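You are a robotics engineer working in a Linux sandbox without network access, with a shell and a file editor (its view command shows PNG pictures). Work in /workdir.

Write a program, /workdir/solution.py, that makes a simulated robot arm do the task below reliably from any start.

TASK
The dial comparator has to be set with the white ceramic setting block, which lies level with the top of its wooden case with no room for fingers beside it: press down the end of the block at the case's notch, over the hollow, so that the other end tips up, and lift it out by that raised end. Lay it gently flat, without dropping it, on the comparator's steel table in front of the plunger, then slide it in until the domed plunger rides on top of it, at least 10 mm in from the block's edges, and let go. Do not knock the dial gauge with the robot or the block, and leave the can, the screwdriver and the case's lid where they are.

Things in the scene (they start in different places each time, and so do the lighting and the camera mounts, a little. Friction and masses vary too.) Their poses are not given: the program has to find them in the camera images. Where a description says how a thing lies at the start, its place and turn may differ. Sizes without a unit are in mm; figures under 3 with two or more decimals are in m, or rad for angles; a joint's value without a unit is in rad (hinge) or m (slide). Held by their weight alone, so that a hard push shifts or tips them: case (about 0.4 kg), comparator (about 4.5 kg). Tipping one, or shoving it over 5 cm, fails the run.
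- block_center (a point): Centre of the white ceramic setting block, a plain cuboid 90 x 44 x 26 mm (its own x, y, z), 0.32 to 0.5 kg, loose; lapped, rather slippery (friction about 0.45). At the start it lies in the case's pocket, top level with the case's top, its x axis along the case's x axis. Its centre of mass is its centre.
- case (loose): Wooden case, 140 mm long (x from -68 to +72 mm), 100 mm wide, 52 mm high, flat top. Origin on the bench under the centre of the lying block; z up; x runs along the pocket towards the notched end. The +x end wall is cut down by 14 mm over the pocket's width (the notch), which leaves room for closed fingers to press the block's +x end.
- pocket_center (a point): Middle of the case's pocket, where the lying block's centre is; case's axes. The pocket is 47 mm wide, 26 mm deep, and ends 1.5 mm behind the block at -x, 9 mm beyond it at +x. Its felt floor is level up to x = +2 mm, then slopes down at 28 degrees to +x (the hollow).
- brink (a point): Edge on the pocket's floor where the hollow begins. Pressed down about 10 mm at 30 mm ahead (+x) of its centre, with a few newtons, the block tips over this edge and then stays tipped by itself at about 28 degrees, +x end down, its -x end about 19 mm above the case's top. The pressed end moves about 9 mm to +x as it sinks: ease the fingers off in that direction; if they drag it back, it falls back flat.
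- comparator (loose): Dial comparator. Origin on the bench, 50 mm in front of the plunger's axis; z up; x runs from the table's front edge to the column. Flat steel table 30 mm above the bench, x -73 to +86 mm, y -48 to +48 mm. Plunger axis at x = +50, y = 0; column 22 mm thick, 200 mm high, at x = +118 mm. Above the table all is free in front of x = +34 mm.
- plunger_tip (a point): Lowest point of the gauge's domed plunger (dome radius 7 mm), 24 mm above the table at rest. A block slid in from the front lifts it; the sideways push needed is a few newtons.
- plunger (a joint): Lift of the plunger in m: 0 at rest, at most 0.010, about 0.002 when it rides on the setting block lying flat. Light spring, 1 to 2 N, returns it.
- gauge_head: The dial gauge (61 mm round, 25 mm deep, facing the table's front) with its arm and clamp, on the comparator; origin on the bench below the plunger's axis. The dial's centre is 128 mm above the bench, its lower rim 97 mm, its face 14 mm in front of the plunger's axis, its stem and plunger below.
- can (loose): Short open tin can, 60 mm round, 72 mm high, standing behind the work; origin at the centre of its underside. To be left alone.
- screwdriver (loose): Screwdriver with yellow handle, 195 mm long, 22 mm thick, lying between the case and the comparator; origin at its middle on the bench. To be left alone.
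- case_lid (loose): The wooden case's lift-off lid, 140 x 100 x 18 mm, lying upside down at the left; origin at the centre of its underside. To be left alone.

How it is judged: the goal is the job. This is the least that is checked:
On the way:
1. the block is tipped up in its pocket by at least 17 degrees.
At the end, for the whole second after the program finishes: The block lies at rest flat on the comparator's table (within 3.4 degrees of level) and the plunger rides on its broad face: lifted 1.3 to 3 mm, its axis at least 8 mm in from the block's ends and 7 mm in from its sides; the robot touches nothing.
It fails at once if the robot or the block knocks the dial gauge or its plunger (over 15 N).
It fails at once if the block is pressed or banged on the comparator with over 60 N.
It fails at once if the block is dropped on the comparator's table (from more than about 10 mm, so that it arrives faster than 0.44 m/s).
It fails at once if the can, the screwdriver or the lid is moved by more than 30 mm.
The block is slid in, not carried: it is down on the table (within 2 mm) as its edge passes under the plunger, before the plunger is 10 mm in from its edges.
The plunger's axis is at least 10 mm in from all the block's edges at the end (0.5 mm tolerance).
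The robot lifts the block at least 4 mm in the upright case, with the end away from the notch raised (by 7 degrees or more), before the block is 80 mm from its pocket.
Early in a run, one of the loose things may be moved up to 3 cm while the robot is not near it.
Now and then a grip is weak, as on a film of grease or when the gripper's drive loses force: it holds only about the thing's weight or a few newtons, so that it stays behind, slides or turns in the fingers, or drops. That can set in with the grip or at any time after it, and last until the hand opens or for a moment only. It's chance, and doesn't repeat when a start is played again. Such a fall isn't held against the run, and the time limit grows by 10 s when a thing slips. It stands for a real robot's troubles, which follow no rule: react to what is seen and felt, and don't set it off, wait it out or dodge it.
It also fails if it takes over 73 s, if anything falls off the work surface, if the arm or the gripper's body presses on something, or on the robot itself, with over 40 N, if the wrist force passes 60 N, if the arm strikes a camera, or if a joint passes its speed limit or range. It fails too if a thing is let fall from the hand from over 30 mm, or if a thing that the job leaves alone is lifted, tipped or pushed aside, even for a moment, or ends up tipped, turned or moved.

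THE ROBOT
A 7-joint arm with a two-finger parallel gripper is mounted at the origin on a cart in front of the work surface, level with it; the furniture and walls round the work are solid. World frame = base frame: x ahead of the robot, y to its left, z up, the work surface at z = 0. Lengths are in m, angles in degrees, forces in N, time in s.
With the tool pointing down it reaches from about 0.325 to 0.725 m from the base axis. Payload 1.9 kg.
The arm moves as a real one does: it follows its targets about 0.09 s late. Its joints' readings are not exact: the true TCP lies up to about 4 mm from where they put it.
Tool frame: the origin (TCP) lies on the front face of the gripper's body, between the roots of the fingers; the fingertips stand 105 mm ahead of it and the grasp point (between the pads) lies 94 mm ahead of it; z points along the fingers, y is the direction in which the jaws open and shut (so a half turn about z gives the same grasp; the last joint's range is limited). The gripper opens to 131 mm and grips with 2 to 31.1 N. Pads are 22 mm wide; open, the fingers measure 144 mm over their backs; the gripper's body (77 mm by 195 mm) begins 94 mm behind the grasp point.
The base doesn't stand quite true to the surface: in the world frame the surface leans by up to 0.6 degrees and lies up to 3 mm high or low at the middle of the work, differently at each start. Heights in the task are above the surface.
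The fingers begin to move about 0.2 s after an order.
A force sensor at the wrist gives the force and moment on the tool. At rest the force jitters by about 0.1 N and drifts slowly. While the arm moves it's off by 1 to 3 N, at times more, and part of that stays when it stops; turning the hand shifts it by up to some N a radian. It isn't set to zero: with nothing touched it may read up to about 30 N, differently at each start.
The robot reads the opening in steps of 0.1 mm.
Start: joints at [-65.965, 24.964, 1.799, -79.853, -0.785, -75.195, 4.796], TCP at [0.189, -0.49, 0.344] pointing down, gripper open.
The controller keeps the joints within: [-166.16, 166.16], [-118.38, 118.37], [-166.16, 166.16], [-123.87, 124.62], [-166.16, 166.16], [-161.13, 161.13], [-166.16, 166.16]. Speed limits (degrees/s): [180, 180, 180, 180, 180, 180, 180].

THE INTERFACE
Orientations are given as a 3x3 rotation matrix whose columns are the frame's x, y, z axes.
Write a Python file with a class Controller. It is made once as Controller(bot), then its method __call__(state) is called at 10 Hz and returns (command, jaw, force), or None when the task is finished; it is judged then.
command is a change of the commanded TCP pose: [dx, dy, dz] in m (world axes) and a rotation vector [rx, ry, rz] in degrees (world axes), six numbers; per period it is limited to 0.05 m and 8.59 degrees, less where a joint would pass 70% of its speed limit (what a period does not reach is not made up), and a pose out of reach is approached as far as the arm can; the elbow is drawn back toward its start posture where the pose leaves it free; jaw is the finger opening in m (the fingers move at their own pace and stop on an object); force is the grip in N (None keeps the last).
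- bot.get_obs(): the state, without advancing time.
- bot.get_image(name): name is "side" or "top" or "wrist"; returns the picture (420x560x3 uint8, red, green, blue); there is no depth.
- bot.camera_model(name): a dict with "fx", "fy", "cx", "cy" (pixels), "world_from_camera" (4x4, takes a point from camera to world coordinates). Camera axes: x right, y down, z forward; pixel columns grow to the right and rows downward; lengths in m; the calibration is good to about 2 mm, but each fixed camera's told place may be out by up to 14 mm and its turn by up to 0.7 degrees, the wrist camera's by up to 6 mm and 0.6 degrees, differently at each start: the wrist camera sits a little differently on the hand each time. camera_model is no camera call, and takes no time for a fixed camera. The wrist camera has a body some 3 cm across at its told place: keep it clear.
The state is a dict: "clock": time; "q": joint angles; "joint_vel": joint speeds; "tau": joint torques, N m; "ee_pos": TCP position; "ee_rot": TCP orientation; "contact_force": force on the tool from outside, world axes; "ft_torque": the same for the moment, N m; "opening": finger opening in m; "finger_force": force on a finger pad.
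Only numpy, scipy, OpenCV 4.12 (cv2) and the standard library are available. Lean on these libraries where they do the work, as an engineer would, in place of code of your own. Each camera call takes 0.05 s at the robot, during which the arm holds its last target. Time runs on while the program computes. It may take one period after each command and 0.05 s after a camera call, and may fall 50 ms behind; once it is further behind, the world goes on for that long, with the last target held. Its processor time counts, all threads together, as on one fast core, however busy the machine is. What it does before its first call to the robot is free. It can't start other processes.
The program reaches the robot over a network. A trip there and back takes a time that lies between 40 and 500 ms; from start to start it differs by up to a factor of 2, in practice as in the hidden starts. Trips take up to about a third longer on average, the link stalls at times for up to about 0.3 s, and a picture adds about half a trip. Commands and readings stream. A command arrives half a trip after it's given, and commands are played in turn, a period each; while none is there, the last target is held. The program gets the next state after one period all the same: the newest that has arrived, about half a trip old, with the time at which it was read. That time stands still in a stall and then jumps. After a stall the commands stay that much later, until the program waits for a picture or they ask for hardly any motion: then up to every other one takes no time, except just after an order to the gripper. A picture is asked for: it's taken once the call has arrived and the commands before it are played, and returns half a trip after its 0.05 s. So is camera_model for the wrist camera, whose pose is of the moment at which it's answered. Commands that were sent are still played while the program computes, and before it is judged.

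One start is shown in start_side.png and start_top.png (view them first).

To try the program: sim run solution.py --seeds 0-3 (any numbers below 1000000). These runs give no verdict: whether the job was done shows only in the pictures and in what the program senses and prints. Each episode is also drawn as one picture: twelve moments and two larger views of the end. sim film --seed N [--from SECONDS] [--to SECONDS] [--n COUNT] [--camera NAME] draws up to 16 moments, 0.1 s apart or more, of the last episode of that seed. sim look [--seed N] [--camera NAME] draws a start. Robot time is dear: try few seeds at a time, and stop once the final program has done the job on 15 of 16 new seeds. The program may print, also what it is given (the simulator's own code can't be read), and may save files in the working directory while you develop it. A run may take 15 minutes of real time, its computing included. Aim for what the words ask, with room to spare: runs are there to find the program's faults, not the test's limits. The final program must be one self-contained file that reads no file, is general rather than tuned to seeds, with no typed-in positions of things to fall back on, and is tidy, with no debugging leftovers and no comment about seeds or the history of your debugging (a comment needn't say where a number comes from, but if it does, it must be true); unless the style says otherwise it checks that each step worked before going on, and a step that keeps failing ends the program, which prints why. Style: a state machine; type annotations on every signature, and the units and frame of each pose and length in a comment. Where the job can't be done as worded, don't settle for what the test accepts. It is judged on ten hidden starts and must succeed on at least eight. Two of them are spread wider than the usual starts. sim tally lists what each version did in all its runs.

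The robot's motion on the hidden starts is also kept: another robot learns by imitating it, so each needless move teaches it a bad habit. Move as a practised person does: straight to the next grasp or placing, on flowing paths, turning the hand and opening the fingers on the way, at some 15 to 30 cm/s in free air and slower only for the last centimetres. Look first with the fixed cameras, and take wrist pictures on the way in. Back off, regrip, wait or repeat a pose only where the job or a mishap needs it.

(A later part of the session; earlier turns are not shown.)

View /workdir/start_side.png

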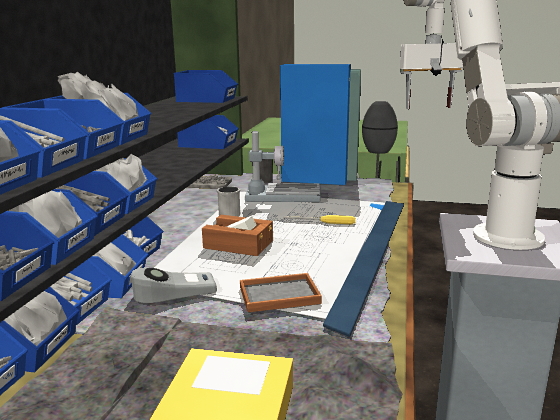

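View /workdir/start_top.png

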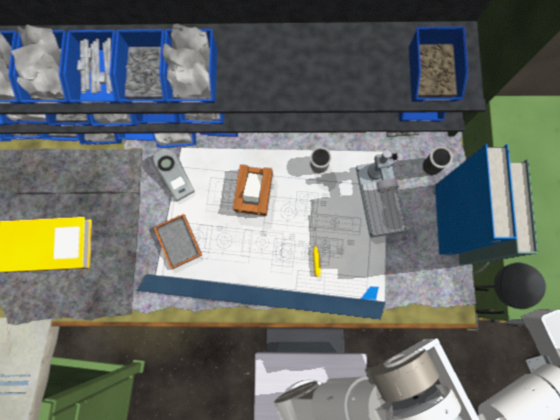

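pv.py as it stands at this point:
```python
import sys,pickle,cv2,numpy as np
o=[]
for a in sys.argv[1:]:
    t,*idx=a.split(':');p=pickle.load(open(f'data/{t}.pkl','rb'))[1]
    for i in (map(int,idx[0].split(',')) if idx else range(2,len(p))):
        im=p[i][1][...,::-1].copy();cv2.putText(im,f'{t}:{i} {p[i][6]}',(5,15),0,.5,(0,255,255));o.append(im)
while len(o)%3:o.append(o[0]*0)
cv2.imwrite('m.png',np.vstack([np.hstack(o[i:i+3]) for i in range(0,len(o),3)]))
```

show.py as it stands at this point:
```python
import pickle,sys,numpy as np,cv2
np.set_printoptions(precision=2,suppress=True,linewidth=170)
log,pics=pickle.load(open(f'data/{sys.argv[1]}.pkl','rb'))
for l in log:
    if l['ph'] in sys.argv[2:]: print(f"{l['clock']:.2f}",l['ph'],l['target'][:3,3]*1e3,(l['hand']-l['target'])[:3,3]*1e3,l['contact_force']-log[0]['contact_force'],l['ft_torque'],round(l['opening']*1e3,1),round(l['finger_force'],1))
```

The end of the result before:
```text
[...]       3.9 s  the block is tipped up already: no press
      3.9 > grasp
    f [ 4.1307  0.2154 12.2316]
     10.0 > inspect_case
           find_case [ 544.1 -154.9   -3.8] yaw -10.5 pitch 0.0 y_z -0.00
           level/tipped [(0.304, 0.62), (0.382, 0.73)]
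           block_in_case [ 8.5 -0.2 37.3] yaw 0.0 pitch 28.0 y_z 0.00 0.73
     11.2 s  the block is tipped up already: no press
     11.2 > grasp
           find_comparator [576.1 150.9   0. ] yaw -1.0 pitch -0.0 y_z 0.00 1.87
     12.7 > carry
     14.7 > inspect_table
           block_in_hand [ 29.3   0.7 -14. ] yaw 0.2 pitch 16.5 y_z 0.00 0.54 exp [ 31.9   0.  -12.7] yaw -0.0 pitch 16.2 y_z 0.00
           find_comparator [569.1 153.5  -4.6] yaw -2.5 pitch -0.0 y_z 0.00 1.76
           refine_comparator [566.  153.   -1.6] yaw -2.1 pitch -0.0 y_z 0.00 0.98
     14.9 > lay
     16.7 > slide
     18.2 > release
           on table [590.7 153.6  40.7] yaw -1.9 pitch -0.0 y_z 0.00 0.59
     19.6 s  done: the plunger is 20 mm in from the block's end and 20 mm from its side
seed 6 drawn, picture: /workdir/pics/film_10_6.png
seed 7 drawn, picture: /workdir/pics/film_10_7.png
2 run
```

```bash
cd /workdir; python3 pv.py 6049:2,3,4,5,7,8 0230:2,3,4,5,7,8
```

View /workdir/m.png

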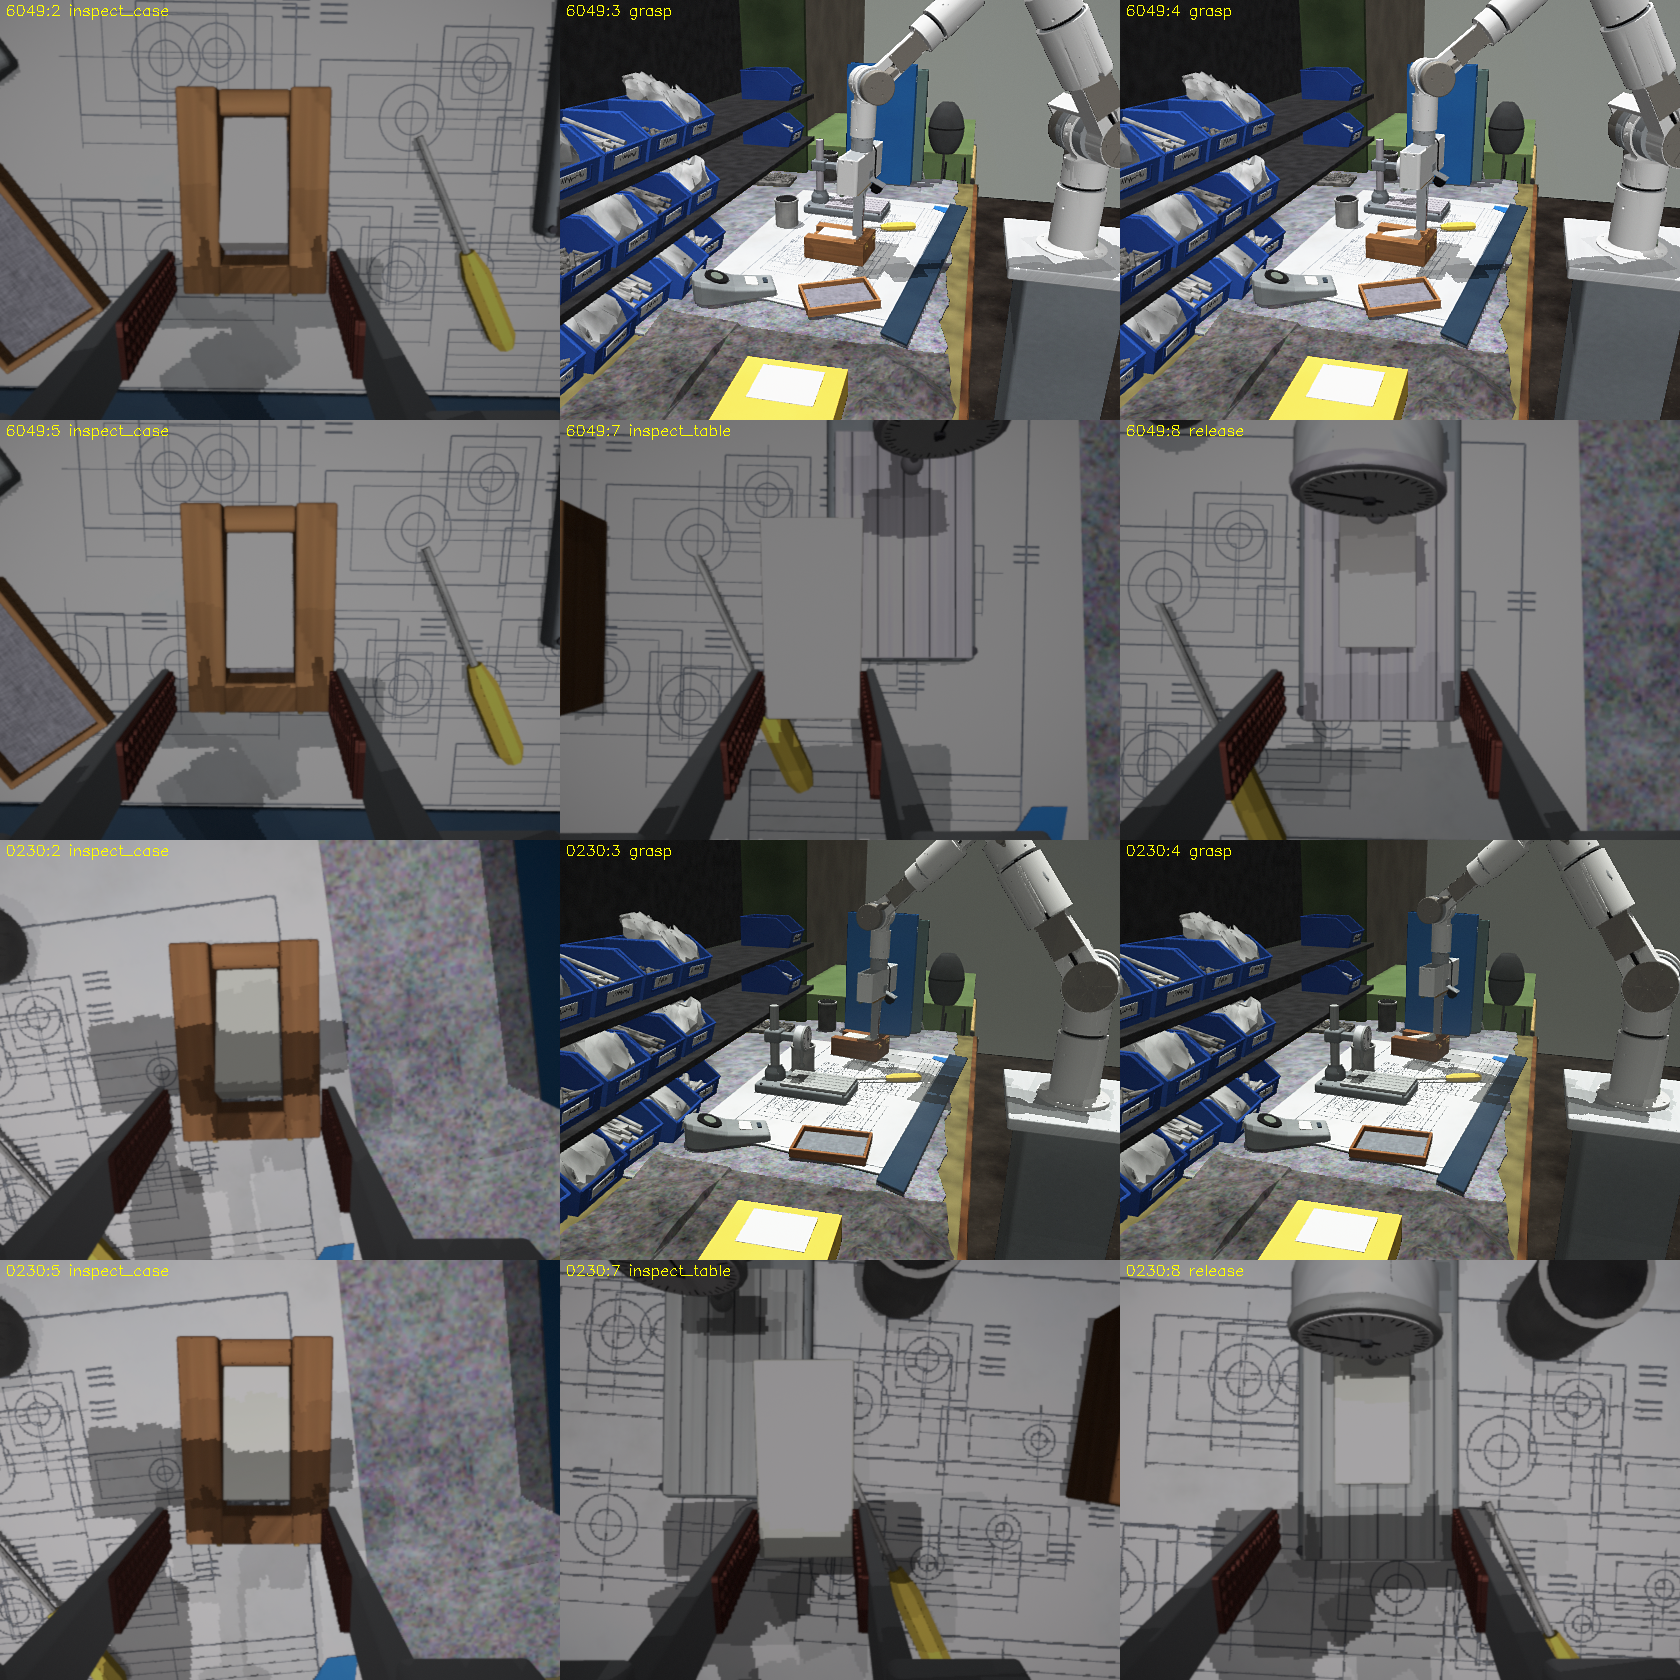

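```bash
cd /workdir; python3 show.py 6049 lay slide | tail -28; cat > flat.py <<'E'

_D=Controller
class Controller(_D):
    flat=False
    def carry(s):
        if s.flat: return (yield from _D.carry(s))
        s.flat=True;a=s.arm
        yield from a.glide(raised(a.target,.008),speed=.03)
        g=s.case@pose((0,0,.0))@block_in_pocket(20)@pose((-.003,0,.006))@inv(s.held)
        yield from a.glide(g,speed=.03)
        yield from a.wait(3);print('f',a.force-s.log[0]['contact_force'])
        yield from s.open_to(.07)
        yield from a.wait(4);a.look_fixed('side')
        yield from a.glide(s.case@pose((-.02,0,.09)),speed=.1)
        a.jaw=0;yield from a.wait(5)
        yield from a.glide(s.case@pose((-.026,0,.072)),speed=.05)
        yield from a.glide(s.case@pose((-.040,0,.0505)),speed=.02)
        yield from a.wait(3);a.look_fixed('side')
        yield from a.glide(raised(a.target,.025),speed=.03)
        yield from a.wait(8);a.look_fixed('side')
        return State.INSPECT_CASE
E
cat dev.py flat.py > devflat.py; sim run devflat.py --seeds 8
```

```text
16.66 lay [477.29 -70.61  84.9 ] [-7.53 22.1  21.99] [ 0.14 -1.13 -4.14] [ 0.8   0.89 -0.67] 43.2 31.0
16.76 lay [479.62 -77.74  72.76] [-6.53 18.28 24.6 ] [-0.47 -0.43 -5.11] [ 0.78  0.89 -0.67] 43.2 31.0
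16.86 lay [480.75 -81.21  61.83] [-4.42 12.03 24.97] [-0.11  1.02 -3.29] [ 0.77  0.88 -0.68] 43.2 31.0
16.96 lay [480.99 -81.94  55.5 ] [-2.04  5.05 19.53] [-0.79 -0.58 -3.5 ] [ 0.76  0.91 -0.68] 43.2 31.0
17.05 lay [481.   -81.98  53.72] [-0.16  1.1  11.22] [-1.02 -1.49 -4.55] [ 0.75  0.83 -0.67] 43.2 31.0
17.05 lay [481.   -81.98  53.72] [-0.16  1.1  11.22] [-1.02 -1.49 -4.55] [ 0.75  0.83 -0.67] 43.2 31.0
17.26 lay [480.86 -81.97  52.42] [0.26 0.02 2.82] [-1.22  0.26 -3.71] [ 0.77  0.89 -0.67] 43.2 31.0
17.36 lay [480.71 -81.96  51.12] [1.02 0.02 3.87] [-1.18  0.19 -3.94] [ 0.79  0.87 -0.66] 43.2 31.0
17.46 lay [480.71 -81.96  51.12] [ 1.38 -0.01  3.64] [-1.56  0.33  0.04] [ 0.87  0.9  -0.65] 43.2 31.0
17.55 lay [480.71 -81.96  51.12] [ 1.88 -0.07  3.46] [-1.1   0.76  1.39] [ 0.96  0.77 -0.64] 43.2 31.0
17.66 lay [480.57 -81.95  49.82] [ 4.03 -0.24  4.2 ] [0.09 0.86 3.1 ] [ 0.97  0.29 -0.64] 43.2 31.0
17.76 lay [480.57 -81.95  49.82] [ 5.03 -0.39  3.82] [1.77 0.57 5.02] [ 0.89 -0.1  -0.63] 43.1 31.0
17.85 lay [480.57 -81.95  49.82] [ 4.89 -0.45  3.78] [1.52 0.74 6.03] [ 0.95 -0.16 -0.62] 43.1 31.0
17.96 slide [482.01 -82.05  50.14] [ 3.56 -0.39  3.41] [-0.11  1.39 10.8 ] [ 1.09 -0.05 -0.59] 43.1 31.0
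18.06 slide [485.19 -82.27  50.56] [ 0.39 -0.15  2.95] [-0.95  1.88 13.2 ] [ 1.17  0.01 -0.57] 43.2 31.0
18.16 slide [488.66 -82.51  50.96] [-3.08  0.07  2.55] [-0.71  1.62 12.89] [ 1.15 -0.02 -0.57] 43.1 31.0
18.25 slide [492.14 -82.75  51.41] [-6.54  0.3   2.09] [-1.72  1.89 14.01] [ 1.2   0.09 -0.56] 43.2 31.1
18.35 slide [495.62 -82.99  51.91] [-10.     0.55   1.52] [-4.94  2.6  17.81] [ 1.32  0.61 -0.54] 43.2 31.1
18.46 slide [499.09 -83.23  52.41] [-11.73   0.02   0.97] [-5.26  1.92 16.46] [ 1.12  0.8  -0.58] 43.2 31.1
18.55 slide [502.57 -83.47  52.9 ] [-12.59  -0.41   0.48] [-5.22  0.95 14.95] [ 0.93  0.88 -0.63] 43.2 31.1
18.66 slide [506.04 -83.71  53.31] [-12.76  -0.53   0.04] [-4.58  0.11 13.08] [ 0.85  0.86 -0.66] 43.2 31.0
18.75 slide [509.52 -83.95  53.65] [-13.48  -0.4   -0.32] [-4.16  0.37 11.26] [ 0.84  0.86 -0.67] 43.2 31.0
18.86 slide [512.99 -84.19  53.9 ] [-13.71  -0.31  -0.6 ] [-4.22  0.14  9.11] [ 0.84  0.86 -0.66] 43.2 31.0
18.96 slide [516.47 -84.43  54.09] [-14.14  -0.2   -0.81] [-3.74  0.35  7.49] [ 0.85  0.85 -0.66] 43.2 31.0
19.06 slide [519.94 -84.67  54.24] [-14.47  -0.12  -0.97] [-3.59  0.91  6.5 ] [ 0.83  0.85 -0.67] 43.2 31.0
19.16 slide [523.42 -84.91  54.47] [-15.26   0.02  -1.26] [-5.37  0.48  8.69] [ 0.91  1.15 -0.64] 43.2 31.0
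19.26 slide [526.59 -85.12  54.6 ] [-15.74  -0.09  -1.4 ] [-4.91  0.31  6.  ] [ 0.86  1.07 -0.66] 43.2 31.0
19.36 slide [528.03 -85.22  54.7 ] [-13.1   -0.09  -1.55] [-3.36  0.02  5.27] [ 0.82  0.96 -0.68] 43.2 31.0
seed 8: ran (24.56 s, 1.05 s of it while the program computed)
  peaks (forces smoothed over 0.04 s; joint_speed as a share of its limit): {'wrist_N': 12.3, 'joint_speed': 0.3}
  printed:
    tag 2890
      0.0 > survey
           find_case [549.3 212.   -4.2] yaw 11.7 pitch -0.0 y_z -0.00
           find_comparator [ 507.2 -218.2    0. ] yaw -8.0 pitch -0.0 y_z 0.00 1.70
           calibrate_mount [1.3 2.1 1.4] 0.78
      0.4 > inspect_case
           find_case [542.2 218.6  -4. ] yaw 11.4 pitch -0.0 y_z -0.00
           level/tipped [(0.176, 0.43), (0.421, 1.0)]
           block_in_case [ 8.2  0.2 37.4] yaw 0.0 pitch 28.0 y_z 0.00 1.00
      5.2 s  the block is tipped up already: no press
      5.2 > grasp
           find_comparator [ 522.7 -213.5    0. ] yaw -5.0 pitch -0.0 y_z 0.00 1.76
      6.5 > carry
    f [ 0.9283  0.4223 -3.3547]
     15.2 > inspect_case
           find_case [543.  218.6  -3.5] yaw 11.5 pitch 0.0 y_z -0.00
           level/tipped [(0.285, 0.58), (0.378, 0.72)]
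           block_in_case [ 8.9 -0.1 37. ] yaw -0.0 pitch 28.0 y_z -0.00 0.72
     16.4 s  the block is tipped up already: no press
     16.4 > grasp
           find_comparator [ 522.7 -213.5    0. ] yaw -5.0 pitch -0.0 y_z 0.00 1.76
     17.9 > carry
     20.3 s  the block has left the fingers
     20.3 > find_block
           loose_block [ 350.6 -131.6   16.4] yaw 177.3 pitch -2.7 y_z 0.01 0.53
     22.4 > pick
     22.4 s  stopped in PICK: there is no room for the fingers where the block lies
seed 8 drawn, picture: /workdir/pics/film_11_8.png
1 run
```

```bash
cd /workdir; python3 pv.py 2890:2,4,5,6,7,9,10; cp m.png m2.png; python3 show.py 2890 carry | tail -28;  python3 show.py 6049 release; sim film --seed 8 --from 18.5 --to 21 --n 12
```

View /workdir/m2.png

```text
14.84 carry [503.01 210.69  71.53] [ 0.01 -0.07  0.09] [ 0.76  0.39 -0.39] [ 0.12  0.24 -0.03] 0.4 0.0
14.94 carry [503.01 210.69  71.53] [ 0.07 -0.07  0.17] [ 0.89  0.39 -0.23] [ 0.12  0.24 -0.03] 0.4 0.0
15.03 carry [503.01 210.69  71.53] [ 0.07 -0.05  0.19] [ 0.88  0.42 -0.25] [ 0.12  0.24 -0.03] 0.4 0.0
15.14 carry [503.01 210.69  71.53] [ 0.11 -0.04  0.25] [ 0.96  0.38 -0.32] [ 0.12  0.24 -0.03] 0.4 0.0
17.87 carry [522.71 214.46  54.58] [ 0.77  0.41 -1.93] [0.55 0.67 0.11] [ 0.17  0.14 -0.03] 42.6 31.0
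17.96 carry [522.71 214.46  63.56] [  0.74   0.45 -10.93] [0.96 0.17 0.44] [ 0.09  0.11 -0.03] 42.6 31.0
18.07 carry [522.7  214.44  79.52] [  0.74   0.45 -26.88] [ 1.41  0.27 -0.09] [ 0.09 -0.   -0.03] 42.7 31.0
18.17 carry [522.63 214.17 101.94] [ -1.08   0.46 -47.46] [ 1.56  0.18 -4.05] [ 0.19  0.01 -0.03] 42.6 31.0
18.27 carry [521.88 211.36 126.82] [ -1.61   3.15 -62.71] [ 1.58  0.35 -5.26] [ 0.18  0.06 -0.02] 42.5 31.0
18.37 carry [518.38 198.09 142.41] [  4.04  16.46 -59.33] [ 0.49  0.52 -2.9 ] [ 0.16  0.01 -0.03] 42.5 31.0
18.47 carry [512.11 173.99 146.72] [ 10.46  40.02 -41.16] [ 0.5  -0.54 -4.09] [ 0.21  0.   -0.03] 42.5 31.0
18.57 carry [505.82 149.47 146.74] [ 16.1   62.01 -17.77] [ 2.56  1.42 -1.88] [ 0.33  0.03 -0.05] 42.5 31.0
18.67 carry [499.68 125.18 145.54] [18.91 72.52 -1.48] [ 2.77  2.03 -3.24] [ 0.35  0.07 -0.03] 42.5 31.0
18.77 carry [493.65 100.99 143.85] [18.55 70.85  4.58] [ 1.78 -1.37 -3.34] [ 0.11  0.16 -0.02] 42.5 31.0
18.87 carry [487.72  76.83 141.91] [18.14 69.73  6.83] [ 1.48 -0.48 -2.89] [ 0.13  0.19 -0.03] 42.5 31.0
18.97 carry [481.89  52.68 139.82] [17.56 70.16  7.81] [ 0.91  0.68 -3.46] [ 0.17  0.24 -0.03] 42.5 31.0
19.07 carry [476.17  28.53 137.65] [17.29 69.87  8.51] [-0.24 -0.28 -2.02] [ 0.15  0.28 -0.02] 42.5 31.0
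19.17 carry [470.57   4.36 135.41] [16.93 69.98  9.  ] [-0.66 -0.1  -3.21] [ 0.16  0.33 -0.03] 42.5 31.0
19.27 carry [465.12 -19.85 133.12] [16.53 70.06  9.37] [ 0.81  0.69 -3.85] [ 0.17  0.38 -0.02] 42.5 31.0
19.37 carry [459.86 -44.1  130.8 ] [16.06 70.15  9.66] [ 2.26  0.99 -2.77] [ 0.18  0.41 -0.02] 42.5 31.0
19.47 carry [454.83 -68.42 128.42] [15.48 70.33  9.91] [ 0.61  1.57 -2.03] [ 0.19  0.47 -0.02] 42.5 31.0
19.56 carry [450.17 -92.64 126.02] [15.13 72.4  10.29] [ 0.73 -0.34 -4.86] [ 0.2   0.51 -0.03] 42.5 31.0
19.67 carry [ 446.51 -113.98  123.84] [13.09 67.55 10.  ] [ 1.1   1.82 -1.56] [ 0.21  0.56 -0.02] 42.5 31.0
19.77 carry [ 444.33 -129.19  122.25] [10.3  58.49  9.29] [-0.15 -0.27 -3.01] [ 0.21  0.6  -0.02] 42.5 31.0
19.87 carry [ 443.35 -137.69  121.32] [ 6.57 43.02  7.87] [ 0.38  0.26 -2.86] [ 0.15  0.63 -0.03] 42.5 31.0
19.96 carry [ 443.11 -140.32  121.03] [ 3.34 26.21  6.23] [-0.5  -0.79 -3.26] [ 0.13  0.64 -0.05] 42.4 30.9
20.07 carry [ 443.11 -140.32  121.03] [1.05 9.68 5.01] [ 0.05  0.33 -1.9 ] [ 0.1   0.57 -0.06] 42.1 31.0
20.17 carry [ 443.11 -140.32  121.03] [2.51 1.69 5.32] [ 2.2  -0.91 -3.37] [ 0.03  0.14 -0.06] 40.8 30.8
19.45 release [528.03 -85.22  54.7 ] [-10.19  -0.22  -1.56] [-3.22 -0.22  5.21] [ 0.83  0.98 -0.67] 43.2 31.0
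19.56 release [528.03 -85.22  54.7 ] [-6.29 -0.33 -1.58] [-2.84 -0.22  3.75] [ 0.8   0.98 -0.69] 43.2 31.0
19.65 release [528.03 -85.22  54.7 ] [-3.01 -0.15 -1.6 ] [-2.07  0.13  1.59] [ 0.75  0.91 -0.69] 43.1 31.0
19.75 release [528.03 -85.22  54.7 ] [-1.79  0.01 -1.59] [-2.03 -0.22  0.06] [ 0.74  0.95 -0.7 ] 43.1 31.0
19.86 release [528.03 -85.22  54.7 ] [-1.31  0.06 -1.48] [-1.16  0.18 -1.25] [ 0.77  0.63 -0.66] 44.6 0.0
19.96 release [527.01 -85.15  56.11] [ 2.06  0.17 -1.63] [-0.43  0.28  0.12] [ 0.77  0.51 -0.66] 61.3 0.0
20.05 release [523.24 -84.89  61.26] [ 5.43 -0.32 -7.11] [-0.63  0.37 -0.01] [ 0.76  0.53 -0.67] 76.4 0.0
20.15 release [516.05 -84.4   71.1 ] [ 12.66  -0.64 -16.75] [-0.62  0.45  0.08] [ 0.77  0.52 -0.66] 79.6 0.0
20.15 release [507.14 -83.78  83.29] [ 21.57  -1.26 -28.94] [-0.62  0.45  0.08] [ 0.77  0.52 -0.66] 79.6 0.0
20.36 release [499.95 -83.28  93.13] [ 25.5   -1.85 -35.48] [-1.14  0.09 -1.23] [ 0.77  0.53 -0.66] 80.0 0.0
20.45 release [496.18 -83.02  98.28] [ 26.35  -2.35 -35.54] [0.82 0.65 0.15] [ 0.75  0.45 -0.66] 80.0 0.0
20.56 release [495.15 -82.95  99.69] [ 19.02  -1.6  -26.54] [-0.06 -0.16  1.57] [ 0.75  0.52 -0.66] 80.0 0.0
20.66 release [495.15 -82.95  99.69] [ 11.31  -1.2  -13.92] [-0.8   0.49 -0.71] [ 0.76  0.52 -0.66] 80.0 0.0
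20.76 release [495.15 -82.95  99.69] [ 5.03 -0.75 -4.44] [-1.36 -0.55  1.28] [ 0.77  0.54 -0.66] 80.0 0.0
20.86 release [495.18 -83.03  99.48] [0. 0. 0.] [-1.3   0.18  0.48] [ 0.77  0.54 -0.66] 80.0 0.0
picture: /workdir/pics/part_1_8.png
```

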